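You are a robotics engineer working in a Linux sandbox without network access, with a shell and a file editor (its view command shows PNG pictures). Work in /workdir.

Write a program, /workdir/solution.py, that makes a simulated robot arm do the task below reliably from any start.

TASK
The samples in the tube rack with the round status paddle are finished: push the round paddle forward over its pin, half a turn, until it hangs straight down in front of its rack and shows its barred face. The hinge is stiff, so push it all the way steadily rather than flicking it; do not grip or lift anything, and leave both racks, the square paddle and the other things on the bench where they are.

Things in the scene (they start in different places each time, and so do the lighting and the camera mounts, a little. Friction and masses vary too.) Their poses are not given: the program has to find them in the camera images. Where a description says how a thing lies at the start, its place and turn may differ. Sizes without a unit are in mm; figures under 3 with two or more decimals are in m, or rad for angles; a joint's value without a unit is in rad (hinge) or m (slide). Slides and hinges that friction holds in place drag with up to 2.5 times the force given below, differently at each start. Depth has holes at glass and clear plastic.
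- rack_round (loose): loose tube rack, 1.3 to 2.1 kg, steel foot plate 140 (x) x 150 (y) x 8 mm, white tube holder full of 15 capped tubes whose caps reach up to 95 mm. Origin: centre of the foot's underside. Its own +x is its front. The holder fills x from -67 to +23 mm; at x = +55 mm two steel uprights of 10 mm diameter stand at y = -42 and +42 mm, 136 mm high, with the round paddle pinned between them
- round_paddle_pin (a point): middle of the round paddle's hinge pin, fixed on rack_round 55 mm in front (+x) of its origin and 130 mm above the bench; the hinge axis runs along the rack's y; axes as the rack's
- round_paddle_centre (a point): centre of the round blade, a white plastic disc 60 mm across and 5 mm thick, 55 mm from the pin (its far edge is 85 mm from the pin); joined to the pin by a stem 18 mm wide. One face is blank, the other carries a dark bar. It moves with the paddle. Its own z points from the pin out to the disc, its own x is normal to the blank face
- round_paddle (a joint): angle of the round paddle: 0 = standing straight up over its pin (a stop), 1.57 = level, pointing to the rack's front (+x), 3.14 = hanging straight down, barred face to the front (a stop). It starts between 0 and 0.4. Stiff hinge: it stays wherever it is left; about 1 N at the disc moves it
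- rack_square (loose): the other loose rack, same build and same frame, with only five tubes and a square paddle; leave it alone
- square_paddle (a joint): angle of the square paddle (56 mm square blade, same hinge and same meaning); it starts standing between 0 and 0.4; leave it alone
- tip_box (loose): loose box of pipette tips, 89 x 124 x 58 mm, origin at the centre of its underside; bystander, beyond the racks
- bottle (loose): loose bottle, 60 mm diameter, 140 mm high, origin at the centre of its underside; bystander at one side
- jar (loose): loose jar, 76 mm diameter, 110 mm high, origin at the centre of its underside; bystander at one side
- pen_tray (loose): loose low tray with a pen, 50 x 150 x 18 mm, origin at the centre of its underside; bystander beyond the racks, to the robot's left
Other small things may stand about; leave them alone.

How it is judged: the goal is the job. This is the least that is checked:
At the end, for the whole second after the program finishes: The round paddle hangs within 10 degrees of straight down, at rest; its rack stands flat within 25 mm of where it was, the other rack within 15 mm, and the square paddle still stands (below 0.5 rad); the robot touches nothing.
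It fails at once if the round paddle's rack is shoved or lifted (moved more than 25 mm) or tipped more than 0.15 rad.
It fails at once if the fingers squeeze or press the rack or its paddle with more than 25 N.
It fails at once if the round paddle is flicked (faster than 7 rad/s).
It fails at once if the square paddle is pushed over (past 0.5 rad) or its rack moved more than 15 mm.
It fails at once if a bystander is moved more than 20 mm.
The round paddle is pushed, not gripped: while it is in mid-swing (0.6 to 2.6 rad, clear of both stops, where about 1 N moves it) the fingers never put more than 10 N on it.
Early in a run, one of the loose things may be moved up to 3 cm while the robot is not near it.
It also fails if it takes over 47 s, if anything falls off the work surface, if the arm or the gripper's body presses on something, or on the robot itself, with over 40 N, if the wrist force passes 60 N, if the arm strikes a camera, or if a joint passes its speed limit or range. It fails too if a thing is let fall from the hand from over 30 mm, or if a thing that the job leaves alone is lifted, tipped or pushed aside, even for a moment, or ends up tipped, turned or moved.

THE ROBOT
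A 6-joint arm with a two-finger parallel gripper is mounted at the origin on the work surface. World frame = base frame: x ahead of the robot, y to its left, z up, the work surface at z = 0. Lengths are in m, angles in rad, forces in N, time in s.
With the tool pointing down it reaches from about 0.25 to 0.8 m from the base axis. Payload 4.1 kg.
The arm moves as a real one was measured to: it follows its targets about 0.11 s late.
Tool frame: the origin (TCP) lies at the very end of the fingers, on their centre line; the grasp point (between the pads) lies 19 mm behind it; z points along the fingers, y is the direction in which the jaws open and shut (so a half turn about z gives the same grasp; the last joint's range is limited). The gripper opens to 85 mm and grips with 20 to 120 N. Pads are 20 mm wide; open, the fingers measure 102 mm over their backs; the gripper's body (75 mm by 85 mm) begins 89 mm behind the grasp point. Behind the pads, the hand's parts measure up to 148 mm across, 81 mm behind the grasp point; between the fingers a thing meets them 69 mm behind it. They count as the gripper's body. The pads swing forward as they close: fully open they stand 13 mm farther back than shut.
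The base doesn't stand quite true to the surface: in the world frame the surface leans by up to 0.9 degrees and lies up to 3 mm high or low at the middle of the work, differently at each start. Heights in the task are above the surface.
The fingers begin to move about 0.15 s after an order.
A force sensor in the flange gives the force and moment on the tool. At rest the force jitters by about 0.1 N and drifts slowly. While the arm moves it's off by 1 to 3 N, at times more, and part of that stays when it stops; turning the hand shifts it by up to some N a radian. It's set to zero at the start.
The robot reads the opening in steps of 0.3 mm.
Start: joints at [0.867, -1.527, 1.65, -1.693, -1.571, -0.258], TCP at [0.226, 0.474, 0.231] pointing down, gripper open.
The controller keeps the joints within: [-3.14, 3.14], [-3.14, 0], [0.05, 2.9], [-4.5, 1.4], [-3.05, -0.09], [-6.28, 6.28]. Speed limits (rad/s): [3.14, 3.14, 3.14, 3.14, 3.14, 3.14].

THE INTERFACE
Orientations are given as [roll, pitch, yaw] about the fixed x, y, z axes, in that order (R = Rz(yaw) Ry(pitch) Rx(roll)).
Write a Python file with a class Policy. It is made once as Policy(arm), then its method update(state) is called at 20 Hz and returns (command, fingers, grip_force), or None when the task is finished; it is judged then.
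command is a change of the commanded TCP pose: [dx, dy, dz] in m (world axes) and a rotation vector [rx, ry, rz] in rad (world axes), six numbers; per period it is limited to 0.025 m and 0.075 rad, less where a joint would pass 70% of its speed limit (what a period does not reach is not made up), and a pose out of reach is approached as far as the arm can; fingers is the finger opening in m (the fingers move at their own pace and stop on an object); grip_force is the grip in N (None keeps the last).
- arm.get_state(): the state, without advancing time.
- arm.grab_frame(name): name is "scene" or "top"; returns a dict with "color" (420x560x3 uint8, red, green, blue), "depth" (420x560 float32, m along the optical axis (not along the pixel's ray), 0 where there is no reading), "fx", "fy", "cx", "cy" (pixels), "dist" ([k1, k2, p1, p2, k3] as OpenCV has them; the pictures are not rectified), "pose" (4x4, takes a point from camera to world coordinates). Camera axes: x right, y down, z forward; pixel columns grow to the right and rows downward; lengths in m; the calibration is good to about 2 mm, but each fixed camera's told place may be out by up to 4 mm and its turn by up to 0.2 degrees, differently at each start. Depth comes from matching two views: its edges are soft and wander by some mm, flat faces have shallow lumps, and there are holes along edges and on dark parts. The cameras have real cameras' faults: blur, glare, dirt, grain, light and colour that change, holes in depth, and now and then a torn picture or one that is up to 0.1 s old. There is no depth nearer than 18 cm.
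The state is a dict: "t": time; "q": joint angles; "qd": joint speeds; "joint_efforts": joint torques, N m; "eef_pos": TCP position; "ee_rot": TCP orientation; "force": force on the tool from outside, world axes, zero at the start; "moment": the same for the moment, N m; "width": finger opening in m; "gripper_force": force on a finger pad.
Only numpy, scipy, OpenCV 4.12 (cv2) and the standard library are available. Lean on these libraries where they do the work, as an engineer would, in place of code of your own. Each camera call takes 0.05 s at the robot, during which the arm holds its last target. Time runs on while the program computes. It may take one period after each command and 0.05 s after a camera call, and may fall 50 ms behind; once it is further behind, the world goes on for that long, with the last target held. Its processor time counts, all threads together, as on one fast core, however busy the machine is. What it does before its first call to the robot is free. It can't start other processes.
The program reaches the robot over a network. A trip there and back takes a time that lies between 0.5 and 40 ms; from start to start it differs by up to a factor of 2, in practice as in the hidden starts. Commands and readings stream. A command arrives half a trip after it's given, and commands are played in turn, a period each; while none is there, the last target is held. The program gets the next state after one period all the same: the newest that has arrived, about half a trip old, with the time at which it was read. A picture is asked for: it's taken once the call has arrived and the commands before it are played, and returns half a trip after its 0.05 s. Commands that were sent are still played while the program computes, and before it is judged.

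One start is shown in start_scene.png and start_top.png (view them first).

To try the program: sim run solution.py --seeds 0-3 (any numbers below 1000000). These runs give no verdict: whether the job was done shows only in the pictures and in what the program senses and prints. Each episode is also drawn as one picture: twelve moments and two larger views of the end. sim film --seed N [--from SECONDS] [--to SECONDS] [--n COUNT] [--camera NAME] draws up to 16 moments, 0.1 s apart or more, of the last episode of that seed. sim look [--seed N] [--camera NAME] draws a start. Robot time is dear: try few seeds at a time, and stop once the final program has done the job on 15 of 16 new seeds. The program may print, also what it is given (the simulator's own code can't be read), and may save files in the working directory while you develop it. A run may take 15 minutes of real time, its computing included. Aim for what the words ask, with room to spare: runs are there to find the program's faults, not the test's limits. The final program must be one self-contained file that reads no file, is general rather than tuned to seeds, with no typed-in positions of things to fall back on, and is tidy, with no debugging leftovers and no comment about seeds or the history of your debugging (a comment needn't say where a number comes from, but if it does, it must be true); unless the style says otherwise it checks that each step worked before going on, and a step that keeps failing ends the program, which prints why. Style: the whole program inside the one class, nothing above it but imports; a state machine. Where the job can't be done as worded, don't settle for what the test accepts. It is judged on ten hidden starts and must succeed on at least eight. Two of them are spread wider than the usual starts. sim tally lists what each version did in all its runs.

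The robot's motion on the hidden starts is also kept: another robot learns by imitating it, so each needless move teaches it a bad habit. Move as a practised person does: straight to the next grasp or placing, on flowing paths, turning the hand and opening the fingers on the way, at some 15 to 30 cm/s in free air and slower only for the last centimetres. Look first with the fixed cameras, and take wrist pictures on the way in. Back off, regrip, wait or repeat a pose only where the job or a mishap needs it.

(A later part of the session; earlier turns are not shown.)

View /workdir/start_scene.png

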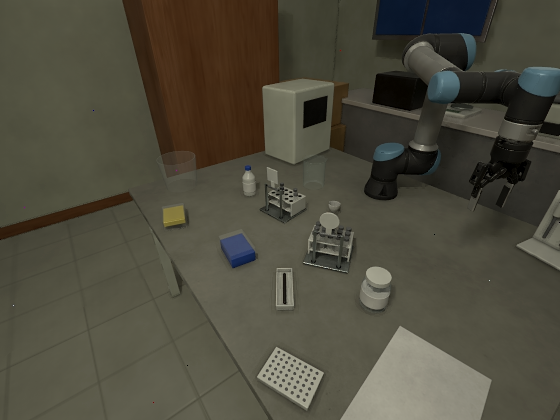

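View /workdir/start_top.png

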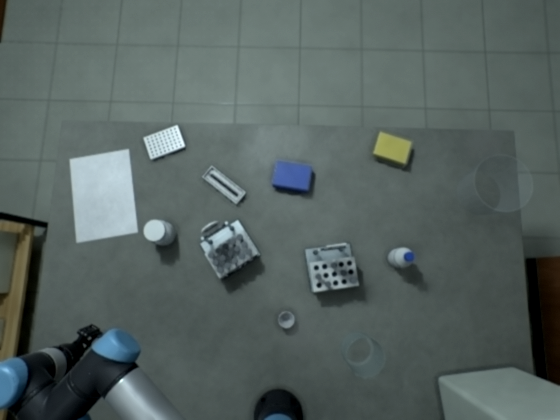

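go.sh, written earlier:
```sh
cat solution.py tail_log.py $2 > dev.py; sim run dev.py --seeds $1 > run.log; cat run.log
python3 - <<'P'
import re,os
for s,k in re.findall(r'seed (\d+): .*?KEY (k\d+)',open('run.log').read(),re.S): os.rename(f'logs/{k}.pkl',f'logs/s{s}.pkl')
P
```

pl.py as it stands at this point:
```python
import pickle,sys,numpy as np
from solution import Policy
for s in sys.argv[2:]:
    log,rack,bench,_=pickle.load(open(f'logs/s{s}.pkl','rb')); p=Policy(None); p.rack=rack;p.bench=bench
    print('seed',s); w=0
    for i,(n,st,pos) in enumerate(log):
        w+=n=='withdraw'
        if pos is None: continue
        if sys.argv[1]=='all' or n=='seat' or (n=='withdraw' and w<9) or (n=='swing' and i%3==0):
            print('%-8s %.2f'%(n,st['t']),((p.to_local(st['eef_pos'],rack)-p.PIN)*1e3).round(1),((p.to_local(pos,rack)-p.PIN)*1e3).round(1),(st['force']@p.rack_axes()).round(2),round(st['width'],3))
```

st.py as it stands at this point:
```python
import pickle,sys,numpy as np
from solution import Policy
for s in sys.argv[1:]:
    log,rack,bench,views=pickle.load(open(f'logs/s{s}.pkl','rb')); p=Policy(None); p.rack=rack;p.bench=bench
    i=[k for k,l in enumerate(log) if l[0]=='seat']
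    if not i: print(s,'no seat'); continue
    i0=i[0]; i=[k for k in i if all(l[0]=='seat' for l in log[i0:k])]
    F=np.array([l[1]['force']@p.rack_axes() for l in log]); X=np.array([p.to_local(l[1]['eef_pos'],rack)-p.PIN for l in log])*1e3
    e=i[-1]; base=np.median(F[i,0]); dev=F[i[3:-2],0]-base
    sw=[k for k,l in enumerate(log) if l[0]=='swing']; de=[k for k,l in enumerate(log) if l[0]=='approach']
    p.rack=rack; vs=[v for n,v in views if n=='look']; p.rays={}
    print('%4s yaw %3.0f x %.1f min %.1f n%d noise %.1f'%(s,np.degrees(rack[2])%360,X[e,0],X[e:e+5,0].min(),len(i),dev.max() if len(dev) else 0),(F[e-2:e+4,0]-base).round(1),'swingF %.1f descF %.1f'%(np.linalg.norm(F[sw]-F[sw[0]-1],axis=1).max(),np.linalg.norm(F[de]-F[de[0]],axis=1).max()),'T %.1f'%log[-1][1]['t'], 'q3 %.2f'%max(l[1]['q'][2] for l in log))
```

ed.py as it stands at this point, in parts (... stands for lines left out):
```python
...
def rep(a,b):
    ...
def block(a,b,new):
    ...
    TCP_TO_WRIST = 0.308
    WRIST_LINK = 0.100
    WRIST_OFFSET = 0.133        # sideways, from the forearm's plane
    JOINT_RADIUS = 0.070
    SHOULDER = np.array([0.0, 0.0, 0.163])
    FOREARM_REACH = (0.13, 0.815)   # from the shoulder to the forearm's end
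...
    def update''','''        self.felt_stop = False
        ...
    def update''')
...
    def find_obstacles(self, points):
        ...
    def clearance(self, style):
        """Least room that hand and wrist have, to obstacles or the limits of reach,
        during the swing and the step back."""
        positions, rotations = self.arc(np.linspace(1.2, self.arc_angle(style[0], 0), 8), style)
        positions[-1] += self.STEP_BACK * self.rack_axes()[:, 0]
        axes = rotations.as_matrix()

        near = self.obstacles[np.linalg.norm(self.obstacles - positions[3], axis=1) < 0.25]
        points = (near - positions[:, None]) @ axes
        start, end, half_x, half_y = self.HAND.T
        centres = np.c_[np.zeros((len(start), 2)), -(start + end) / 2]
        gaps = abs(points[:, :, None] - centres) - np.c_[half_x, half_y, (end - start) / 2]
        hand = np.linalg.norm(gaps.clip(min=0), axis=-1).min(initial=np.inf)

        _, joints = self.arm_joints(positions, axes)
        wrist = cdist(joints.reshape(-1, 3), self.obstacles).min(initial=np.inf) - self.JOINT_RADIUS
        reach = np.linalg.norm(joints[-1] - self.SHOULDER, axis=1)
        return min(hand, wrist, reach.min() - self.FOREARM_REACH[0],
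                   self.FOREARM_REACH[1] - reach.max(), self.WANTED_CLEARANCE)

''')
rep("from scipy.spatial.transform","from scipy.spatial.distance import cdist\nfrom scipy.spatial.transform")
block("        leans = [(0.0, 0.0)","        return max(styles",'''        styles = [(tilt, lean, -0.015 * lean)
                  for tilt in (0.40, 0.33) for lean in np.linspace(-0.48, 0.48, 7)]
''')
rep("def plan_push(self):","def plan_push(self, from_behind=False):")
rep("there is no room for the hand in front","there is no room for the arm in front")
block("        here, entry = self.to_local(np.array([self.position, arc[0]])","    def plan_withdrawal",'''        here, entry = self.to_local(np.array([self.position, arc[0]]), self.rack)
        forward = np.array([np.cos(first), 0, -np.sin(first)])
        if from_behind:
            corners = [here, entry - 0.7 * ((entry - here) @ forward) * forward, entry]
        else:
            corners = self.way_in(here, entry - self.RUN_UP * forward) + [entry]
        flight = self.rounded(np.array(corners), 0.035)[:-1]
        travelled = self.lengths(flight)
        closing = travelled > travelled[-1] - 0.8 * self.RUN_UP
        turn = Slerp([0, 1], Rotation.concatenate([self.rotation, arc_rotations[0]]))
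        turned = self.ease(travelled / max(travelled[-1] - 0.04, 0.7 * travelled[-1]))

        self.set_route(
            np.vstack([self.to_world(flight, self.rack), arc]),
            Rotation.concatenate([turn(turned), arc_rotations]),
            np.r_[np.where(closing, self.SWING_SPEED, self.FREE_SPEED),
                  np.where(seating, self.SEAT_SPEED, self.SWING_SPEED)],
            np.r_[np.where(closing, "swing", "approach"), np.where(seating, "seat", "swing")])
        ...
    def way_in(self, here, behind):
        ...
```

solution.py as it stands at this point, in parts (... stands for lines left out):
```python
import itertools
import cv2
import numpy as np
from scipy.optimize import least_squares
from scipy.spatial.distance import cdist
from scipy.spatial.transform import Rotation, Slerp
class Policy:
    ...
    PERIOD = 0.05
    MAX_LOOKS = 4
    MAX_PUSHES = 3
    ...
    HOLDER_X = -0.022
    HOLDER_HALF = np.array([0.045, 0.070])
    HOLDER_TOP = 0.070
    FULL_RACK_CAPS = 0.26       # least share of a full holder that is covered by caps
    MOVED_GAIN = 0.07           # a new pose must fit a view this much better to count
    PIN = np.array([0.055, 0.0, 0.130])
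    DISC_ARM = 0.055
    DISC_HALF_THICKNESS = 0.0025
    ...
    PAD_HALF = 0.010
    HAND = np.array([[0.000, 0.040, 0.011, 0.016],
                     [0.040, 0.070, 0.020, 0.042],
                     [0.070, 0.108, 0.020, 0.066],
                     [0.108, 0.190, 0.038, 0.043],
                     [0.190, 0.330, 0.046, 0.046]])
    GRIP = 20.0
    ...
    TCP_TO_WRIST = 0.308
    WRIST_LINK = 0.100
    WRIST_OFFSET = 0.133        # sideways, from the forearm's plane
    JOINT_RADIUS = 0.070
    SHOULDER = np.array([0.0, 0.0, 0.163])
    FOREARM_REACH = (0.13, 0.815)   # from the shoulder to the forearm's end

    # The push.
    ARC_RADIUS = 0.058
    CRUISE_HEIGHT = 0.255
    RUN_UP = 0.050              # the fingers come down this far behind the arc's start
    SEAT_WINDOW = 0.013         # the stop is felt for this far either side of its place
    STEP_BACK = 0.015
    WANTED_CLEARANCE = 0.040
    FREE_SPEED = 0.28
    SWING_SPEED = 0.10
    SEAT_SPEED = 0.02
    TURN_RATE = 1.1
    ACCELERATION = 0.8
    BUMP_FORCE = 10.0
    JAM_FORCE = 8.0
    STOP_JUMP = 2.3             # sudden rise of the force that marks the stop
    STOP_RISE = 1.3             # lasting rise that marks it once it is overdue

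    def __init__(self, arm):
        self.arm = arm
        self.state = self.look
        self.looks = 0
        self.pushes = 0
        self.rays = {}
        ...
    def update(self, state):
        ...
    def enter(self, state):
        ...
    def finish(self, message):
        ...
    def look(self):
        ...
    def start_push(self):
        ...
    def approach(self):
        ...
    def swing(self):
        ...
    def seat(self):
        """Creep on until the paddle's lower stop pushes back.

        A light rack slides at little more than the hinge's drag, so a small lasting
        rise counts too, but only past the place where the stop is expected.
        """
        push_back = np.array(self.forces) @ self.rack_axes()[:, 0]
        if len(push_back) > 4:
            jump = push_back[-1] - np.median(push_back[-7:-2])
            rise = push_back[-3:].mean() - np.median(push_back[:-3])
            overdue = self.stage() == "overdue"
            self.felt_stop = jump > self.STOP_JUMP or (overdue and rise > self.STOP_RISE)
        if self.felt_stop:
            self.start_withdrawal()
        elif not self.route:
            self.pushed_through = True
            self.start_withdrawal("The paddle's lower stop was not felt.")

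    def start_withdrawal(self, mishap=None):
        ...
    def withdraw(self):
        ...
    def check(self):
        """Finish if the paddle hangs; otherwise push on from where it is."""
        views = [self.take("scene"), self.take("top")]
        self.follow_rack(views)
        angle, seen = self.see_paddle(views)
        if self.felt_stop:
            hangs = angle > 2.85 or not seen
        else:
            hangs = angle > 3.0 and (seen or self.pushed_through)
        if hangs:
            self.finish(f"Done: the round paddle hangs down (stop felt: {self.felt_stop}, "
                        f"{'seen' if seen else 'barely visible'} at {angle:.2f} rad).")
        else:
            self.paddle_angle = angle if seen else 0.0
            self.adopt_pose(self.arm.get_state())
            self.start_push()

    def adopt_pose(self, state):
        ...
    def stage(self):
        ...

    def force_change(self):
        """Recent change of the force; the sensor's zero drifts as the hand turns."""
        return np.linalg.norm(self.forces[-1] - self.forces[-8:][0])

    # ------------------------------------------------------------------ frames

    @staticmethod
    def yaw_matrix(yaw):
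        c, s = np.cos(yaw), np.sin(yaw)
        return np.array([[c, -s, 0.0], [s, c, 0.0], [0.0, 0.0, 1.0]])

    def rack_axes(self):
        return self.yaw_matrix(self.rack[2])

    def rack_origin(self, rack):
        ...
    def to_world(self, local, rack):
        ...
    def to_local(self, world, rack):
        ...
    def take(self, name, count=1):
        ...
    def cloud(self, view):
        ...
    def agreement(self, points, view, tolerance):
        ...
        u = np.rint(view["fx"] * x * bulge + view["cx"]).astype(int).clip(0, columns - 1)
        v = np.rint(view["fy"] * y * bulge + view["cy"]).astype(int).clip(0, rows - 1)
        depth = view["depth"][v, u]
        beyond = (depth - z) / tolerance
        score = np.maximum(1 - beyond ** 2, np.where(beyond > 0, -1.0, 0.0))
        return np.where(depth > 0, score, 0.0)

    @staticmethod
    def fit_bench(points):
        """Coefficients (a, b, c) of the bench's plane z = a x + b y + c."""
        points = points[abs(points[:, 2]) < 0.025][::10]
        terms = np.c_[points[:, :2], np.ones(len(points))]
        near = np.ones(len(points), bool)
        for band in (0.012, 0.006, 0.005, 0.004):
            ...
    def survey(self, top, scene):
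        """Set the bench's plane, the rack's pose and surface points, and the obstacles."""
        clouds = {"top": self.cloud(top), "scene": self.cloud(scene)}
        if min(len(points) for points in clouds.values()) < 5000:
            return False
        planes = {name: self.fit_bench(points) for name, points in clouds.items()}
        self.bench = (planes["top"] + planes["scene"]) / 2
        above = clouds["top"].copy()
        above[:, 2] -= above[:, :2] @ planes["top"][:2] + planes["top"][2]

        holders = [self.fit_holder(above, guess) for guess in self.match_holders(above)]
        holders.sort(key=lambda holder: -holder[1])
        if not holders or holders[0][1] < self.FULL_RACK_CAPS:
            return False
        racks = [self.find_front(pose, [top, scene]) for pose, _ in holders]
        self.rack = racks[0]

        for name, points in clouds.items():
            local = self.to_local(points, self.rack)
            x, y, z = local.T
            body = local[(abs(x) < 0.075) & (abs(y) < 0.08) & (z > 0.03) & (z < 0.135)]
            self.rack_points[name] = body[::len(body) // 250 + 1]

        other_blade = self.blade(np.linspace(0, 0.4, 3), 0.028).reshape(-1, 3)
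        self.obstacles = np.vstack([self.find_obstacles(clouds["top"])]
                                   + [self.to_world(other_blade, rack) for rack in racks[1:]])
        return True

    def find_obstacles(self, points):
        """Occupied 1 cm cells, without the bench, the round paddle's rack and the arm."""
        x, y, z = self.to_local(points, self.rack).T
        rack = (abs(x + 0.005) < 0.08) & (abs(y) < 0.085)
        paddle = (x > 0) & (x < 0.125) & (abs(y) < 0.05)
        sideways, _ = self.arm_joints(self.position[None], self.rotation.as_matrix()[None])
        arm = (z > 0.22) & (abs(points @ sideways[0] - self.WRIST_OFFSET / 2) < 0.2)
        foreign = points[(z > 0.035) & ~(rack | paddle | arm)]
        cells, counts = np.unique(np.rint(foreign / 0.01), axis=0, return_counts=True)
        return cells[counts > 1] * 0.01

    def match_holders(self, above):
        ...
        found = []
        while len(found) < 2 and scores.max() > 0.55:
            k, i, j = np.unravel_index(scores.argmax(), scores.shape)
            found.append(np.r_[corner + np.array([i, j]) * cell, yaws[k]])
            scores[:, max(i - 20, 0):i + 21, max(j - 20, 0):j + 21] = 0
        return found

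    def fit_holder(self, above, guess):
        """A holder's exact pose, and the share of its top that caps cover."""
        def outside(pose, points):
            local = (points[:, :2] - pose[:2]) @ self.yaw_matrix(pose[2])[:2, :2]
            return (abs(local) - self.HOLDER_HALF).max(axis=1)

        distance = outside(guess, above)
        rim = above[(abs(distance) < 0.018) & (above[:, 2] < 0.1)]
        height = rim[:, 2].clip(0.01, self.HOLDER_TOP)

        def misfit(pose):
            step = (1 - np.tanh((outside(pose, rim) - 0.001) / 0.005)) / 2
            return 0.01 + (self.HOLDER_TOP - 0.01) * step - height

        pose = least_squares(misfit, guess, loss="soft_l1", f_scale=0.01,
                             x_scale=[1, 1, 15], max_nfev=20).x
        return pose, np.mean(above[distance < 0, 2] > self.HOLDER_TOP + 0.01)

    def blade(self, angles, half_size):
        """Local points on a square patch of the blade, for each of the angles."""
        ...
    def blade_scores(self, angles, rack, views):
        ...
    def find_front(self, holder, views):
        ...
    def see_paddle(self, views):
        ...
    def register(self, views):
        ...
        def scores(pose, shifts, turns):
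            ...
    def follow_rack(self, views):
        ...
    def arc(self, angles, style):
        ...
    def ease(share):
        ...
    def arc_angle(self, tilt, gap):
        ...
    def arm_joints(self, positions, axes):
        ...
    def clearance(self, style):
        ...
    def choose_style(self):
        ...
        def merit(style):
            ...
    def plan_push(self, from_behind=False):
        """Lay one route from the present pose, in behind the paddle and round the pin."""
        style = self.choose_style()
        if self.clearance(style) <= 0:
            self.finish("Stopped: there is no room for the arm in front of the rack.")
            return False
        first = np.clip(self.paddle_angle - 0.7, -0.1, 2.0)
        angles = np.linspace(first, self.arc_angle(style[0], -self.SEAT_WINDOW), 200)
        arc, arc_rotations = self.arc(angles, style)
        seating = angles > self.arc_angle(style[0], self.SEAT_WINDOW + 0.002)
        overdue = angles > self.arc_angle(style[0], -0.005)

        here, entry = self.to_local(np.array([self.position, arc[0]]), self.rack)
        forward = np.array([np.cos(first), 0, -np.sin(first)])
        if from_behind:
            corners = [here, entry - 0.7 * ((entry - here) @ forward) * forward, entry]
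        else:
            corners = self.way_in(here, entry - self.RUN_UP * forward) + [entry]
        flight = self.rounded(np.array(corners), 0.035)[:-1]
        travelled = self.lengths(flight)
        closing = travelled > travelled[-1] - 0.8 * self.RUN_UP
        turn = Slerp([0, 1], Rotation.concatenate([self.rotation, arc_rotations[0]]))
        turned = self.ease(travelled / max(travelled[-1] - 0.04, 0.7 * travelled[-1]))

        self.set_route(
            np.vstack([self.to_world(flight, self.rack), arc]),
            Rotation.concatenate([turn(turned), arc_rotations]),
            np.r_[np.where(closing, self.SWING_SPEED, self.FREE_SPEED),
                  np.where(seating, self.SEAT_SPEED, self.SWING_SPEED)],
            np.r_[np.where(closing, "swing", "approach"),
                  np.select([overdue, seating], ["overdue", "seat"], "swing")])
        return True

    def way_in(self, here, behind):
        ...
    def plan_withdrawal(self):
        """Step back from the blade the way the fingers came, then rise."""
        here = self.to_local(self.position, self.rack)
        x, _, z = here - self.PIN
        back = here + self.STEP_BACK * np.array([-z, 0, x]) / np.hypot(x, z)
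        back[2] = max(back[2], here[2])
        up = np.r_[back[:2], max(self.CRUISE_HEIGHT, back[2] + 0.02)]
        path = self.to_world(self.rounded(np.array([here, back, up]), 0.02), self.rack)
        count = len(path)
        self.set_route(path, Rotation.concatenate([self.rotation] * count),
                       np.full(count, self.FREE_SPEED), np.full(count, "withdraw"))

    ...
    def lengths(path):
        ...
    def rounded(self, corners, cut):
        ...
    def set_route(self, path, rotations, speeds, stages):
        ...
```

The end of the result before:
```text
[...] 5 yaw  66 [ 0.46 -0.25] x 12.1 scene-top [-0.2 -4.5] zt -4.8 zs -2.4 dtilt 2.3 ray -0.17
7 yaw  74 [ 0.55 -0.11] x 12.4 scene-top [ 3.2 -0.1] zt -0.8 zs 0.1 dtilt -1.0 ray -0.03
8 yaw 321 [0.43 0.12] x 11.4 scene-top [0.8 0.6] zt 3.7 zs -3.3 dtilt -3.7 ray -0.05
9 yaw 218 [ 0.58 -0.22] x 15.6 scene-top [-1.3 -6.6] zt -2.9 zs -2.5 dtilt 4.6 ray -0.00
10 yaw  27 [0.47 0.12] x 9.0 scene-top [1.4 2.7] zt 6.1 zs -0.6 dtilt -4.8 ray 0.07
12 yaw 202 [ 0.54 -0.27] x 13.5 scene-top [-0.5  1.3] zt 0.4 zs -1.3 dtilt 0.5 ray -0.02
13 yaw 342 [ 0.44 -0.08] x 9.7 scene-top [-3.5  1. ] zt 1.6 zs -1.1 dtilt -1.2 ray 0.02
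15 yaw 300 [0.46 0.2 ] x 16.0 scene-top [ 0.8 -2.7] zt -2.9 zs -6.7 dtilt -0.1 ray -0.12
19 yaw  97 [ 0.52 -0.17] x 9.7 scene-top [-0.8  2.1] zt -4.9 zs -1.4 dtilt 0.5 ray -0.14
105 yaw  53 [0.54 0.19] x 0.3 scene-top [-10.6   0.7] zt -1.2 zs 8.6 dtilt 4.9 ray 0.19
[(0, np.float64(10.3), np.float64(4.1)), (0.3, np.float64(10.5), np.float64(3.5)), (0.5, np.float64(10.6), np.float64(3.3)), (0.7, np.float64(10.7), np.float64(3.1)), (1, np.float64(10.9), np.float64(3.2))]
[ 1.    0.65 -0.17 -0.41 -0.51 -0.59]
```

```bash
cd /workdir; python3 - <<'E'
s=open('solution.py').read()
def rep(a,b):
    global s
    assert s.count(a)==1,a
    s=s.replace(a,b)
rep('''        holders = [self.fit_holder(above, guess) for guess in self.match_holders(above)]
''','''        camera = top["pose"][:3, 3]
        holders = [self.fit_holder(above, guess, camera) for guess in self.match_holders(above)]
''')
rep('''        for name, points in clouds.items():
            local = self.to_local(points, self.rack)
            x, y, z = local.T
            body = local[(abs(x) < 0.075) & (abs(y) < 0.08) & (z > 0.03) & (z < 0.135)]
            self.rack_points[name] = body[::len(body) // 250 + 1]

''','''        # Both cameras are a little out of true: settle halfway between them.
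        level = (planes["top"] - planes["scene"]) @ [*self.rack[:2], 1.0]
        self.rack_points = {"top": self.rack_body(clouds["scene"]) + [0, 0, level]}
        offset = (self.register([top])[0] - self.rack)[:2]
        if np.linalg.norm(offset) < 0.02:
            self.rack = self.rack - np.r_[offset / 2, 0]
        self.rack_points = {name: self.rack_body(points) for name, points in clouds.items()}

''')
rep('''    def find_obstacles(''','''    def rack_body(self, points):
        """A local sample of those points that lie on the rack, below its paddle."""
        local = self.to_local(points, self.rack)
        x, y, z = local.T
        body = local[(abs(x) < 0.075) & (abs(y) < 0.08) & (z > 0.03) & (z < 0.135)]
        return body[::len(body) // 250 + 1]

    def find_obstacles(''')
rep("def fit_holder(self, above, guess):","def fit_holder(self, above, guess, camera):")
rep('''max_nfev=20).x
''','''max_nfev=20).x
        # The far edge is smeared outward along the slanting rays; the near edge is not.
        slant = (pose[:2] - camera[:2]) / (camera[2] - self.HOLDER_TOP)
        pose[:2] -= slant * (self.HOLDER_TOP - 0.01) / 4
''')
open('solution.py','w').write(s)
E
cat > fu2.py <<'E'
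import pickle,sys,numpy as np
from solution import Policy
D=[]
for s in sys.argv[1:]:
    log,rack,bench,views=pickle.load(open(f'logs/s{s}.pkl','rb')); p=Policy(None); p.adopt_pose(log[0][1])
    p.survey(views[0][1],views[1][1]); e=[k for k,l in enumerate(log) if l[0]=='seat'][-1]
    x=(p.to_local(log[e][1]['eef_pos'],p.rack)-p.PIN)[0]*1e3; D.append(x)
    v=[v for n,v in views if n=='check'][-2:]
    print(s,'yaw %3.0f x %.1f'%(np.degrees(p.rack[2])%360,x),np.round(p.see_paddle(v),2))
print(np.mean(D),np.std(D))
E
python3 fu2.py 0 1 2 4 5 7 8 9 10 12 13 15 19 105
```

```text
0 yaw 133 x 9.6 [3.19 1.  ]
1 yaw  79 x 6.8 [3.09 1.  ]
2 yaw   8 x 5.0 [3.19 1.  ]
4 yaw 327 x 11.7 [3.09 1.  ]
5 yaw  66 x 10.0 [3.14 1.  ]
7 yaw  74 x 7.7 [3.14 1.  ]
8 yaw 321 x 10.3 [3.09 1.  ]
9 yaw 218 x 16.5 [3.04 1.  ]
10 yaw  27 x 10.5 [3.09 1.  ]
12 yaw 202 x 15.9 [3.09 1.  ]
13 yaw 342 x 11.9 [3.14 1.  ]
15 yaw 300 x 13.1 [3.14 1.  ]
19 yaw  97 x 6.7 [3.14 1.  ]
105 yaw  53 x 8.9 [3.19 1.  ]
10.340781139300434 3.217687942557664
```

```bash
cd /workdir; sim run solution.py --seeds 200-207 | grep -v -e printed -e drawn | cut -c1-140
```

```text
seed 200: ran (8.26 s, 0.16 s of it while the program computed)
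  peaks (forces smoothed over 0.04 s; joint_speed as a share of its limit): {'wrist_N': 2.62, 'joint_speed': 0.28}
    Done: the round paddle hangs down (stop felt: True, seen at 3.24 rad).
seed 201: ran (8.02 s, 0.16 s of it while the program computed)
  peaks (forces smoothed over 0.04 s; joint_speed as a share of its limit): {'wrist_N': 6.68, 'joint_speed': 0.22}
    Done: the round paddle hangs down (stop felt: True, seen at 3.19 rad).
seed 202: ran (7.95 s, 0.17 s of it while the program computed)
  peaks (forces smoothed over 0.04 s; joint_speed as a share of its limit): {'wrist_N': 5.8, 'joint_speed': 0.22}
    Done: the round paddle hangs down (stop felt: True, seen at 3.14 rad).
seed 203: ran (8.36 s, 0.15 s of it while the program computed)
  peaks (forces smoothed over 0.04 s; joint_speed as a share of its limit): {'wrist_N': 6.31, 'joint_speed': 0.22}
    Done: the round paddle hangs down (stop felt: True, seen at 3.19 rad).
seed 204: ran (8.21 s, 0.13 s of it while the program computed)
  peaks (forces smoothed over 0.04 s; joint_speed as a share of its limit): {'wrist_N': 8.2, 'joint_speed': 0.3}
    Done: the round paddle hangs down (stop felt: True, seen at 3.09 rad).
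seed 205: ran (8.27 s, 0.17 s of it while the program computed)
  peaks (forces smoothed over 0.04 s; joint_speed as a share of its limit): {'wrist_N': 6.57, 'joint_speed': 0.63}
    Done: the round paddle hangs down (stop felt: True, seen at 3.14 rad).
seed 206: ran (8.09 s, 0.17 s of it while the program computed)
  peaks (forces smoothed over 0.04 s; joint_speed as a share of its limit): {'wrist_N': 8.25, 'joint_speed': 0.26}
    Done: the round paddle hangs down (stop felt: True, seen at 3.09 rad).
seed 207: ran (8.53 s, 0.15 s of it while the program computed)
  peaks (forces smoothed over 0.04 s; joint_speed as a share of its limit): {'wrist_N': 5.17, 'joint_speed': 0.5}
    Done: the round paddle hangs down (stop felt: True, seen at 3.19 rad).
8 run
```

```bash
cd /workdir; bash go.sh 200 | grep -v peaks; bash go.sh 205 | grep -v peaks; python3 pl.py s 200 | tail -36; python3 st.py 200 205; python3 - <<'E'
import pickle,numpy as np
log=pickle.load(open('logs/s205.pkl','rb'))[0]
qd=np.array([l[1]['qd'] for l in log]); k=abs(qd).max(1).argmax(); print(abs(qd).max(0).round(2),log[k][0],log[k][1]['t']); print(log[-1][1]['eef_pos']-log[-1][2], log[-1][1]['ee_rot'])
E
```

```text
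seed 200: ran (8.26 s, 0.16 s of it while the program computed)
  printed:
    reg look 1 [-1.   0.   3.4] 0.06
    reg look 1 [-1.  1.  0.] 0.0
    style (0.4, np.float64(0.32000000000000006), np.float64(-0.0048000000000000004)) 0.04
    reg approach 1 [2. 0. 0.] 0.01
    reg check 2 [1. 1. 0.] 0.0
    angle (np.float64(3.2417200376263113), np.True_) [-1.6 -1.1 -0.9 -0.7 -0.7 -0.8 -1.  -0.4  0.  -0.2  0.6  0.7]
    Done: the round paddle hangs down (stop felt: True, seen at 3.24 rad).
    KEY k05078 rack [0.552 0.171 4.465] felt True
seed 200 drawn, picture: /workdir/pics/film_60_200.png
1 run
seed 205: ran (8.27 s, 0.17 s of it while the program computed)
  printed:
    reg look 1 [-2.   2.  -1.7] 0.08
    reg look 1 [ 0. -1.  0.] 0.0
    style (0.33, np.float64(0.32000000000000006), np.float64(-0.0048000000000000004)) 0.039
    reg approach 1 [1. 1. 0.] 0.01
    reg check 2 [1. 0. 0.] 0.0
    angle (np.float64(3.141974805699348), np.True_) [-1.1 -1.2 -1.  -0.8 -1.  -1.2 -1.2 -1.4 -1.4 -0.7  0.5  0.4]
    Done: the round paddle hangs down (stop felt: True, seen at 3.14 rad).
    KEY k37562 rack [0.582 0.255 1.093] felt True
seed 205 drawn, picture: /workdir/pics/film_61_205.png
1 run
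swing    3.69 [44.5 -4.6 36.4] [51.3 -4.8 27.1] [-1.05  0.46  0.63] -0.0
swing    3.84 [52.3 -4.5 23.8] [56.5 -4.8 13.1] [-2.38  0.64  1.51] -0.0
swing    3.99 [56.6 -4.5  9.5] [58.  -4.8 -1.7] [-0.47 -0.02  1.43] -0.0
swing    4.14 [57.  -4.5 -5.3] [ 55.6  -4.8 -16.5] [-1.89  1.14  1.92] -0.0
swing    4.29 [ 53.9  -4.6 -19.9] [ 49.5  -4.8 -30.2] [-0.54  1.16  2.2 ] -0.0
swing    4.44 [ 47.1  -4.6 -33.1] [ 40.2  -4.8 -41.8] [0.34 1.52 2.05] -0.0
swing    4.59 [ 37.3  -4.5 -44. ] [ 28.7  -4.8 -50.4] [0.65 2.09 1.91] -0.0
seat     4.64 [ 33.6  -4.5 -47. ] [ 26.6  -4.8 -51.6] [-0.13  1.56  1.75] -0.0
seat     4.69 [ 30.4  -4.6 -49.3] [ 25.6  -4.8 -52.1] [0.39 1.38 1.47] -0.0
seat     4.74 [ 28.1  -4.6 -50.7] [ 24.7  -4.8 -52.5] [-0.39  1.5   1.72] -0.0
seat     4.79 [ 26.5  -4.6 -51.5] [ 23.8  -4.8 -52.9] [-0.41  2.49  1.83] -0.0
seat     4.84 [ 25.3  -4.5 -52. ] [ 22.8  -4.8 -53.3] [-0.27  1.39  2.08] -0.0
seat     4.89 [ 24.2  -4.5 -52.5] [ 21.9  -4.8 -53.7] [0.27 1.74 2.11] -0.0
seat     4.94 [ 23.3  -4.5 -52.9] [ 21.   -4.8 -54.1] [0.06 2.2  2.51] -0.0
seat     4.99 [ 22.3  -4.5 -53.3] [ 20.   -4.8 -54.4] [1.43 1.66 2.28] -0.0
seat     5.04 [ 21.3  -4.5 -53.7] [ 19.1  -4.8 -54.8] [0.33 1.35 2.49] -0.0
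seat     5.09 [ 20.4  -4.5 -54.1] [ 18.2  -4.8 -55.1] [-0.13  1.2   2.1 ] -0.0
seat     5.14 [ 19.5  -4.5 -54.4] [ 17.2  -4.8 -55.4] [0.07 1.88 2.52] -0.0
seat     5.19 [ 18.5  -4.5 -54.7] [ 16.3  -4.8 -55.7] [0.21 2.33 2.69] -0.0
seat     5.24 [ 17.6  -4.5 -55.1] [ 15.3  -4.8 -55.9] [-0.42  2.32  1.65] -0.0
seat     5.29 [ 16.6  -4.5 -55.4] [ 14.3  -4.8 -56.2] [0.08 1.86 1.79] -0.0
seat     5.34 [ 15.7  -4.5 -55.6] [ 13.4  -4.8 -56.4] [0.95 1.55 2.09] -0.0
seat     5.39 [ 14.7  -4.5 -55.9] [ 12.4  -4.8 -56.7] [0.99 1.75 1.72] -0.0
seat     5.44 [ 13.7  -4.5 -56.1] [ 11.4  -4.8 -56.9] [1.06 1.56 2.28] -0.0
seat     5.49 [ 12.8  -4.5 -56.4] [ 10.4  -4.8 -57.1] [1.75 1.57 2.46] -0.0
seat     5.54 [ 11.8  -4.6 -56.6] [  9.4  -4.8 -57.2] [1.87 1.11 1.93] -0.0
seat     5.59 [ 10.8  -4.5 -56.8] [  8.4  -4.8 -57.4] [1.31 0.86 2.44] -0.0
seat     5.64 [  9.9  -4.6 -57. ] [  7.5  -4.8 -57.5] [1.56 1.11 1.97] -0.0
withdraw 5.69 [  8.9  -4.6 -57.1] [  8.8  -4.8 -57.3] [0.42 0.66 2.15] -0.0
withdraw 5.74 [  8.6  -4.6 -57.2] [ 11.4  -4.8 -57. ] [0.11 0.81 1.48] -0.0
withdraw 5.79 [  9.5  -4.8 -57.2] [ 15.7  -4.8 -56.3] [-1.36  1.15  0.05] -0.0
withdraw 5.84 [ 11.7  -4.9 -56.9] [ 18.7  -4.8 -54.3] [-2.26  0.38  0.22] -0.0
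withdraw 5.89 [ 14.7  -4.9 -56.1] [ 20.8  -4.8 -49.8] [-2.07  0.64 -0.48] -0.0
withdraw 5.94 [ 17.5  -5.  -53.9] [ 22.   -4.8 -42.9] [-1.53  0.68 -0.48] -0.0
withdraw 5.99 [ 19.7  -5.  -49.8] [ 22.3  -4.8 -33.9] [-0.68  0.83 -1.05] -0.0
withdraw 6.04 [ 21.2  -4.9 -43.6] [ 22.3  -4.8 -22.9] [-0.52  0.8  -1.08] -0.0
 200 yaw 256 x 9.9 min 8.6 n21 noise 1.6 [ 1.6  1.   1.3  0.1 -0.2 -1.6] swingF 4.9 descF 2.4 T 6.8 q3 2.31
 205 yaw  63 x 9.3 min 8.3 n22 noise 0.8 [ 0.2  0.3  6.   4.7  2.3 -2.1] swingF 4.2 descF 2.9 T 6.9 q3 1.65
[0.52 0.64 1.9  1.25 0.33 0.5 ] withdraw 6.4583
[-0.01603797 -0.00799873 -0.01559164] [-2.81610646  0.30146321  1.19595469]
```

```bash
cd /workdir; python3 - <<'E'
s=open('solution.py').read()
def rep(a,b):
    global s
    assert s.count(a)==1,a
    s=s.replace(a,b)
def block(a,b,new):
    global s
    i=s.index(a); j=s.index(b,i); s=s[:i]+new+s[j:]
block('        """Creep on until','        if self.felt_stop:\n            self.start_w','''        """Creep on until the paddle's lower stop pushes back."""
        push_back = np.array(self.forces) @ self.rack_axes()[:, 0]
        if len(push_back) > 4:
            self.felt_stop = push_back[-1] - np.median(push_back[-7:-2]) > self.STOP_JUMP
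''')
rep("    STOP_RISE = 1.3             # lasting rise that marks it once it is overdue\n","")
rep("        overdue = angles > self.arc_angle(style[0], -0.005)\n","")
rep('''            np.r_[np.where(closing, "swing", "approach"),
                  np.select([overdue, seating], ["overdue", "seat"], "swing")])''','''            np.r_[np.where(closing, "swing", "approach"), np.where(seating, "seat", "swing")])''')
rep("SEAT_WINDOW = 0.013","SEAT_WINDOW = 0.012")
rep('''        """Step back from the blade the way the fingers came, then rise."""''','''        """Step back from the blade the way the fingers came, then rise. Near the end of
        the arm's reach the hand gives up its forward tilt once it is past the hinge."""''')
block("        path = self.to_world(self.rounded(np.array([here, back, up])","    @staticmethod\n    def lengths",'''        local = self.rounded(np.array([here, back, up]), 0.02)
        path = self.to_world(local, self.rack)

        axes = self.rotation.as_matrix()
        front, hinge, _ = self.rack_axes().T
        _, joints = self.arm_joints(path[-1:], axes[None])
        stretched = np.linalg.norm(joints[-1] - self.SHOULDER) > self.FOREARM_REACH[1] - 0.04
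        untilt = stretched * np.arcsin(axes[:, 2] @ front) * self.ease((local[:, 2] - 0.1) / 0.15)
        self.set_route(path, Rotation.from_rotvec(np.outer(untilt, hinge)) * self.rotation,
                       np.full(len(path), self.FREE_SPEED), np.full(len(path), "withdraw"))

''')
open('solution.py','w').write(s)
E
bash go.sh 200 | grep -e Done -e peaks; bash go.sh 205 | grep -e Done -e peaks; python3 st.py 200 205; python3 - <<'E'
import pickle,numpy as np
log=pickle.load(open('logs/s205.pkl','rb'))[0]
qd=np.array([l[1]['qd'] for l in log]); print(abs(qd).max(0).round(2),min(l[1]['q'][2] for l in log)); print(log[-1][1]['eef_pos']-log[-1][2], log[-1][1]['ee_rot'])
E
python3 pl.py all 205 | tail -26
```

```text
  peaks (forces smoothed over 0.04 s; joint_speed as a share of its limit): {'wrist_N': 6.43, 'joint_speed': 0.28}
    Done: the round paddle hangs down (stop felt: True, seen at 3.14 rad).
  peaks (forces smoothed over 0.04 s; joint_speed as a share of its limit): {'wrist_N': 6.46, 'joint_speed': 0.23}
    Done: the round paddle hangs down (stop felt: True, seen at 3.19 rad).
 200 yaw 256 x 7.2 min 6.0 n23 noise 1.6 [ 1.3  0.5  5.8  3.3  2.1 -2.7] swingF 5.0 descF 2.4 T 6.9 q3 2.31
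 205 yaw  63 x 9.3 min 8.5 n21 noise 0.8 [-0.1  0.2  4.8  5.4  2.8 -2.5] swingF 4.2 descF 2.9 T 6.8 q3 1.65
[0.52 0.72 0.56 0.54 0.53 0.5 ] 0.596472
[ 1.60378431e-04 -6.61822656e-05 -1.25926706e-03] [-2.84027524 -0.01556487  1.19465837]
seat     5.56 [ 10.2  -4.7 -57. ] [  7.8  -4.8 -57.5] [ 1.44 -1.12  1.27] 0.0
seat     5.61 [  9.3  -4.7 -57.2] [  6.8  -4.8 -57.6] [ 6.04 -1.4   3.39] 0.0
withdraw 5.66 [  8.9  -4.7 -57.1] [  8.2  -4.8 -57.4] [ 6.64 -1.74  2.99] 0.0
withdraw 5.71 [  8.5  -4.7 -57.1] [ 10.8  -4.8 -57.1] [ 4.   -1.45  2.07] 0.0
withdraw 5.76 [  9.1  -4.7 -57. ] [ 15.1  -4.8 -56.5] [-1.28 -0.85 -0.03] 0.0
withdraw 5.81 [ 11.1  -4.8 -56.8] [ 18.1  -4.8 -54.5] [-0.63 -0.99 -0.27] 0.0
withdraw 5.86 [ 14.1  -4.8 -56. ] [ 20.2  -4.8 -50. ] [ 0.27 -0.91 -0.72] 0.0
withdraw 5.91 [ 16.9  -4.8 -54. ] [ 21.4  -4.8 -43.1] [ 0.53 -1.3  -0.81] 0.0
withdraw 5.96 [ 19.   -4.7 -50. ] [ 21.7  -4.8 -34.1] [-0.54 -0.73 -1.3 ] 0.0
withdraw 6.01 [ 20.5  -4.7 -43.8] [ 21.7  -4.8 -23.1] [ 0.39 -0.41 -1.01] 0.0
withdraw 6.06 [ 21.2  -4.7 -35.5] [ 21.7  -4.8 -10.1] [-0.3  -0.84 -1.21] 0.0
withdraw 6.11 [ 21.6  -4.7 -25.2] [21.7 -4.8  3.9] [ 0.97 -0.89 -1.89] 0.0
withdraw 6.16 [ 22.   -4.7 -13.3] [21.7 -4.8 17.9] [ 0.56 -0.96 -1.43] 0.0
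withdraw 6.21 [22.2 -4.7 -0.2] [21.7 -4.8 31.9] [ 0.55 -1.08 -0.66] 0.0
withdraw 6.26 [22.2 -4.8 13.6] [21.7 -4.8 45.9] [ 0.95 -0.32 -0.13] 0.0
withdraw 6.31 [22.2 -4.8 27.7] [21.7 -4.8 59.9] [-0.61 -0.62 -0.17] 0.0
withdraw 6.36 [22.1 -4.9 41.8] [21.7 -4.8 73.9] [-0.61  0.15  0.64] 0.0
withdraw 6.41 [22.  -4.9 56. ] [21.7 -4.8 87.1] [-0.91  0.35  0.42] 0.0
withdraw 6.46 [21.8 -4.9 70. ] [21.7 -4.8 98.4] [ 0.03  0.72 -0.25] 0.0
withdraw 6.51 [21.6 -5.  83.2] [ 21.7  -4.8 107.7] [-1.51 -1.57  0.83] 0.0
withdraw 6.56 [21.5 -5.  94.9] [ 21.7  -4.8 115.1] [-1.34  0.21  0.67] 0.0
withdraw 6.61 [ 21.5  -5.1 104.7] [ 21.7  -4.8 120.3] [-0.8  -0.3   0.65] 0.0
withdraw 6.66 [ 21.5  -5.1 112.4] [ 21.7  -4.8 123.4] [ 0.73 -0.59  0.32] 0.0
withdraw 6.71 [ 21.6  -5.1 118.1] [ 21.7  -4.8 124.8] [-0.15 -0.68  0.49] 0.0
withdraw 6.76 [ 21.7  -5.  121.8] [ 21.7  -4.8 125. ] [-0.01 -0.85  0.27] 0.0
check    6.81 [ 21.7  -5.  123.7] [ 21.7  -4.8 125. ] [-0.15 -0.69  0.14] 0.0
```

```bash
cd /workdir; md5sum solution.py; for r in 300-307 308-315; do sim run solution.py --seeds $r | grep -v -e printed -e drawn | sed 's/peaks.*limit)//' | cut -c1-140; done; ls pics | grep _3
```

```text
eff670d7356e1e036d0ac76b3c831e78  solution.py
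seed 300: ran (9.3 s, 0.17 s of it while the program computed)
  : {'wrist_N': 11.45, 'joint_speed': 0.3}
    Done: the round paddle hangs down (stop felt: True, seen at 3.19 rad).
seed 301: ran (9.15 s, 0.14 s of it while the program computed)
  : {'wrist_N': 8.87, 'joint_speed': 0.44}
    Done: the round paddle hangs down (stop felt: True, seen at 3.14 rad).
seed 302: ran (9.3 s, 0.17 s of it while the program computed)
  : {'wrist_N': 5.62, 'joint_speed': 0.23}
    Done: the round paddle hangs down (stop felt: True, seen at 3.14 rad).
seed 303: ran (9.19 s, 0.16 s of it while the program computed)
  : {'wrist_N': 6.18, 'joint_speed': 0.23}
    Done: the round paddle hangs down (stop felt: True, seen at 3.14 rad).
seed 304: ran (7.91 s, 0.14 s of it while the program computed)
  : {'wrist_N': 7.62, 'joint_speed': 0.28}
    Done: the round paddle hangs down (stop felt: True, seen at 3.14 rad).
seed 305: ran (9.13 s, 0.13 s of it while the program computed)
  : {'wrist_N': 7.29, 'joint_speed': 0.27}
    Done: the round paddle hangs down (stop felt: True, seen at 3.19 rad).
seed 306: ran (9.23 s, 0.15 s of it while the program computed)
  : {'wrist_N': 5.64, 'joint_speed': 0.34}
    Done: the round paddle hangs down (stop felt: True, seen at 3.19 rad).
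seed 307: ran (8.26 s, 0.15 s of it while the program computed)
  : {'wrist_N': 6.06, 'joint_speed': 0.23}
    Done: the round paddle hangs down (stop felt: True, seen at 3.19 rad).
8 run
seed 308: ran (9.27 s, 0.16 s of it while the program computed)
  : {'wrist_N': 6.58, 'joint_speed': 0.37}
    Done: the round paddle hangs down (stop felt: True, seen at 3.19 rad).
seed 309: ran (7.92 s, 0.13 s of it while the program computed)
  : {'wrist_N': 7.25, 'joint_speed': 0.49}
    Done: the round paddle hangs down (stop felt: True, seen at 3.19 rad).
seed 310: ran (7.92 s, 0.13 s of it while the program computed)
  : {'wrist_N': 6.37, 'joint_speed': 0.38}
    Done: the round paddle hangs down (stop felt: True, seen at 3.14 rad).
seed 311: ran (7.57 s, 0.14 s of it while the program computed)
  : {'wrist_N': 8.4, 'joint_speed': 0.34}
    Done: the round paddle hangs down (stop felt: True, seen at 3.19 rad).
seed 312: ran (8.31 s, 0.13 s of it while the program computed)
  : {'wrist_N': 5.06, 'joint_speed': 0.32}
    Done: the round paddle hangs down (stop felt: True, seen at 3.09 rad).
seed 313: ran (7.78 s, 0.12 s of it while the program computed)
  : {'wrist_N': 9.7, 'joint_speed': 0.31}
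    Done: the round paddle hangs down (stop felt: True, seen at 3.14 rad).
seed 314: ran (9.1 s, 0.12 s of it while the program computed)
  : {'wrist_N': 6.96, 'joint_speed': 0.4}
    Done: the round paddle hangs down (stop felt: True, seen at 3.09 rad).
seed 315: ran (7.97 s, 0.14 s of it while the program computed)
  : {'wrist_N': 11.42, 'joint_speed': 0.33}
    Done: the round paddle hangs down (stop felt: True, seen at 3.19 rad).
8 run
film_30_1.png
film_30_2.png
film_32_4.png
film_32_5.png
film_34_10.png
film_34_9.png
film_35_0.png
film_37_7.png
film_37_8.png
film_39_12.png
film_39_13.png
film_71_300.png
film_71_301.png
film_71_302.png
film_71_303.png
film_71_304.png
film_71_305.png
film_71_306.png
film_71_307.png
film_79_308.png
film_79_309.png
film_79_310.png
film_79_311.png
film_79_312.png
film_79_313.png
film_79_314.png
film_79_315.png
```

```bash
cd /workdir; for s in $(seq 300 315); do sim film --seed $s --from 0 --to 20 --n 2 --camera scene; done > f.log; python3 - <<'E'
import re,cv2,numpy as np
o=[];e=[]
for f in re.findall(r'/workdir\S+png',open('f.log').read()):
    im=cv2.imread(f); h,w=im.shape[:2]; a,b=im[:,:w//2],im[:,w//2:]
    if not o: print(im.shape)
    k=a.shape[1]/600; sl=np.s_[int(140*k):int(380*k),int(180*k):int(490*k)]
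    g=lambda x:(lambda y:y*115/y.mean())(cv2.cvtColor(x[sl],cv2.COLOR_BGR2GRAY).astype('f4'))
    t=cv2.resize(np.dstack([g(a),g(a),g(b)]).clip(0,255).astype('u1'),(496,384),interpolation=cv2.INTER_CUBIC); cv2.putText(t,f[-7:-4],(5,20),0,.7,(0,255,255),2); o.append(t)
cv2.imwrite('d.png',np.vstack([np.hstack(o[i:i+4]) for i in range(0,16,4)]))
E
sim tally
```

View /workdir/d.png

```text
(450, 1200, 3)
versions 1-3: 28 runs
version 4, dev.py: 2 runs, on seeds 1-2; peak wrist force 6 N, highest fall 0 mm, largest shift of a thing to be left alone 1 mm
version 5, dev.py: 4 runs, on seeds 4-5,9-10; peak wrist force 10 N, highest fall 0 mm, largest shift of a thing to be left alone 1 mm
version 6, dev.py: 3 runs, on seeds 0,7-8; peak wrist force 9 N, highest fall 0 mm, largest shift of a thing to be left alone 1 mm
version 7, dev.py: 3 runs, on seeds 12-13,15; peak wrist force 9 N, highest fall 0 mm, largest shift of a thing to be left alone 2 mm
version 8, dev.py: 1 runs, on seeds 19; peak wrist force 8 N, highest fall 0 mm, largest shift of a thing to be left alone 2 mm
version 9, dev.py: 1 runs, on seeds 4; peak wrist force 6 N, highest fall 0 mm, largest shift of a thing to be left alone 1 mm
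version 10, solution.py: 8 runs, on seeds 100-107; peak wrist force 11 N, highest fall 0 mm, largest shift of a thing to be left alone 2 mm
version 11, dev.py: 1 runs, on seeds 105; peak wrist force 3 N, highest fall 0 mm, largest shift of a thing to be left alone 0 mm
version 12, solution.py: 8 runs, on seeds 200-207; peak wrist force 8 N, highest fall 0 mm, largest shift of a thing to be left alone 2 mm
version 13, dev.py: 2 runs, on seeds 200,205; peak wrist force 7 N, highest fall 0 mm, largest shift of a thing to be left alone 1 mm
version 14, dev.py: 2 runs, on seeds 200,205; peak wrist force 6 N, highest fall 0 mm, largest shift of a thing to be left alone 1 mm
version 15, solution.py as it stands: 16 runs, on seeds 300-315; peak wrist force 11 N, highest fall 0 mm, largest shift of a thing to be left alone 2 mm
```

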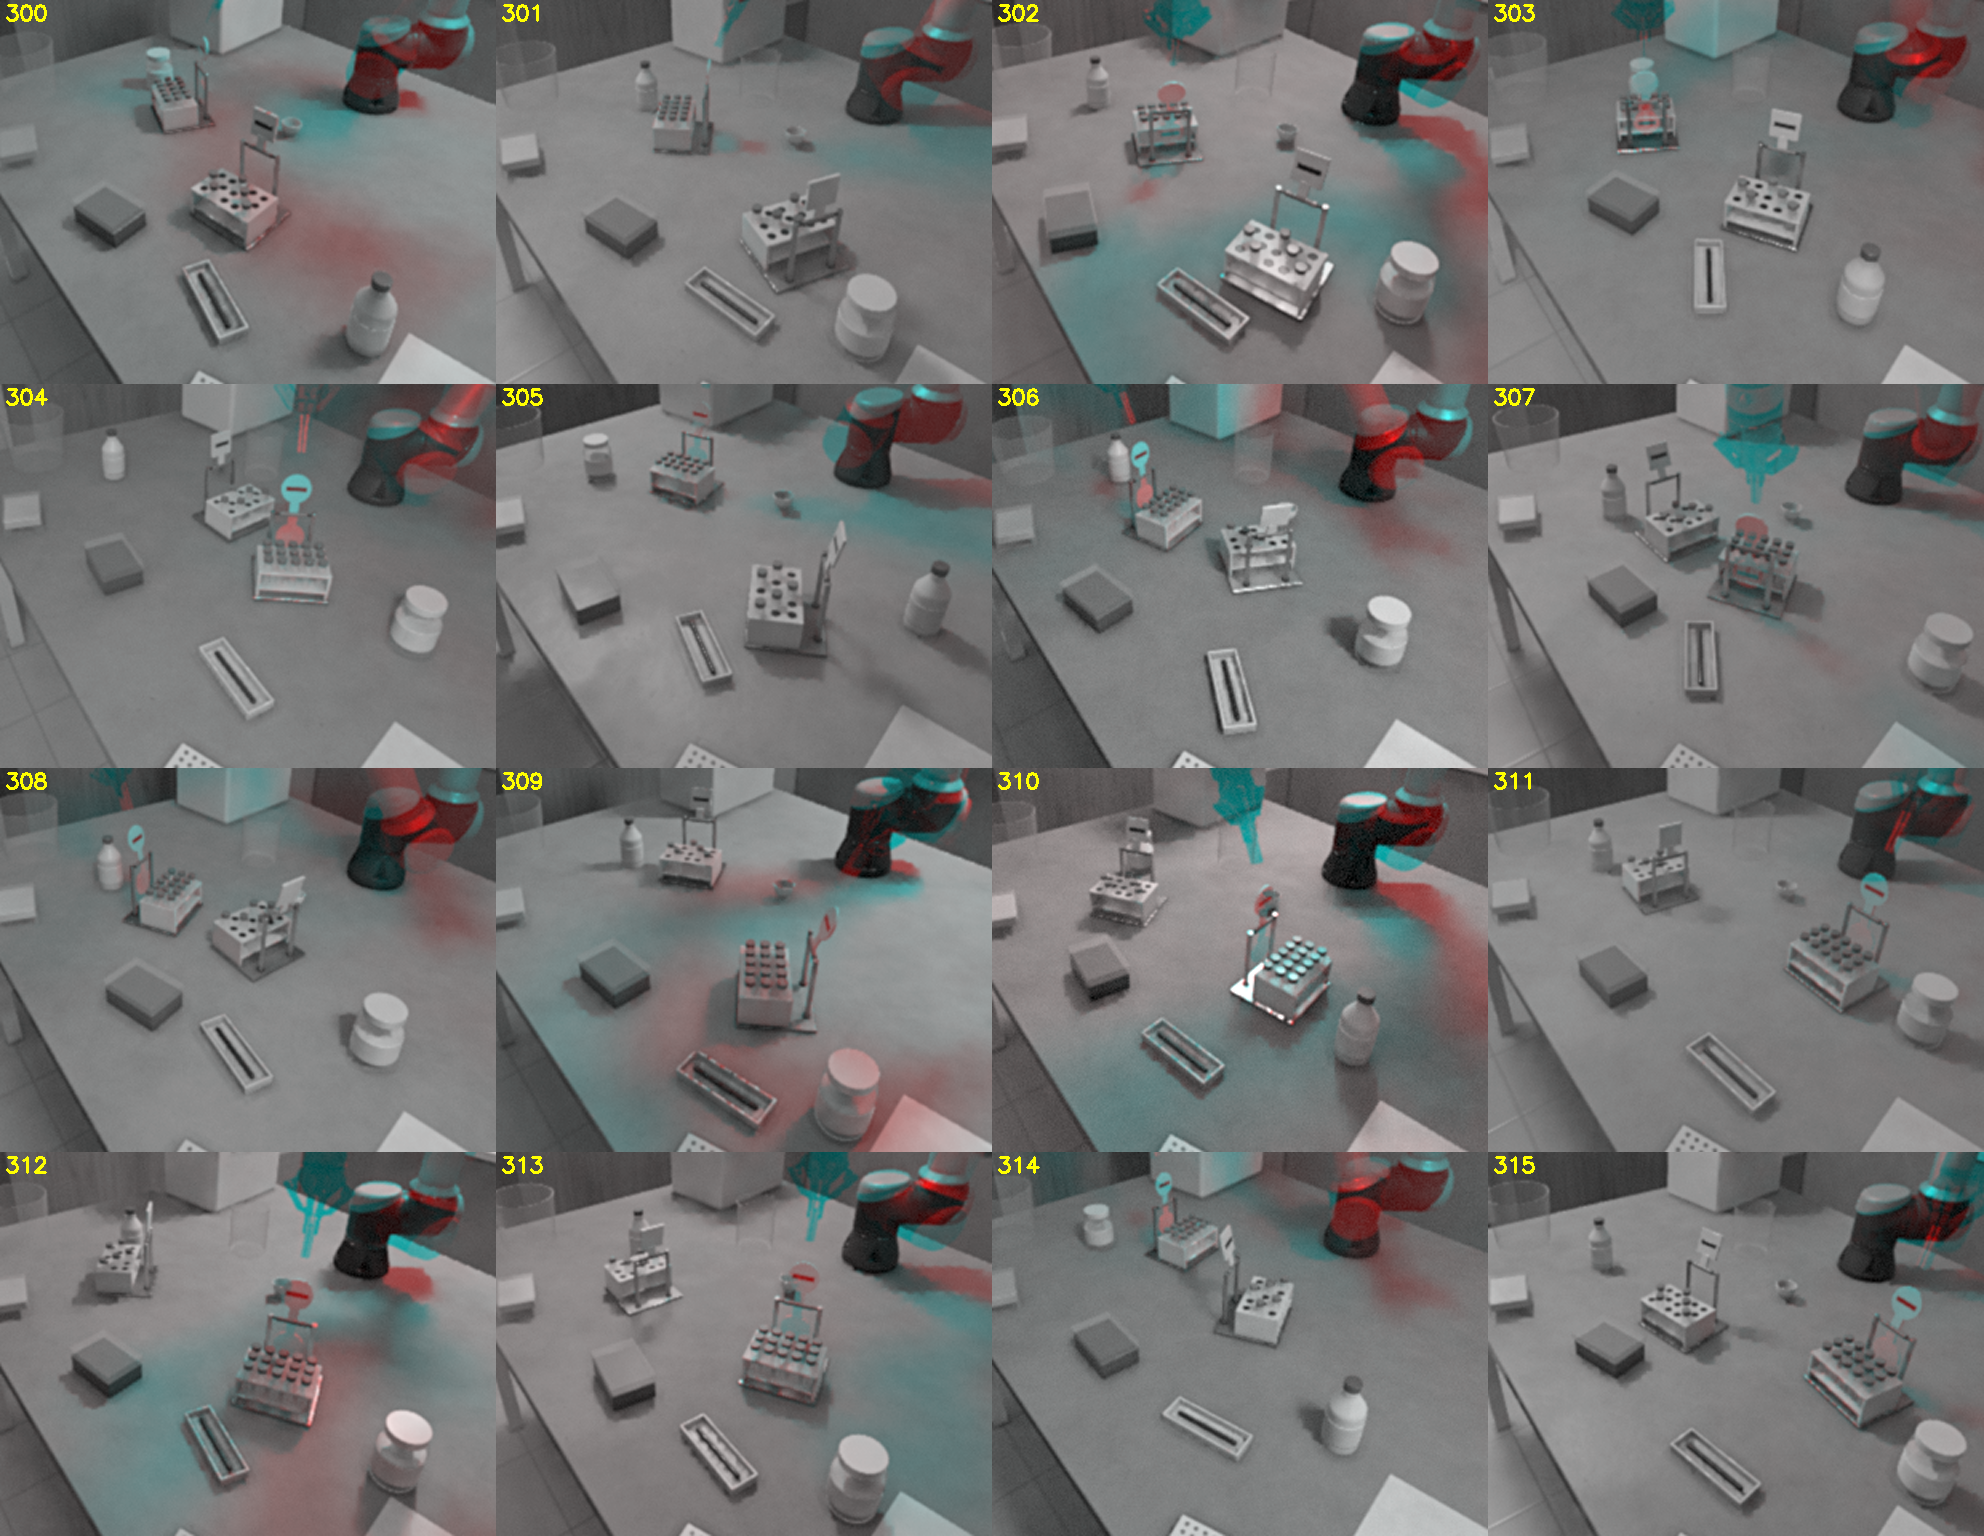

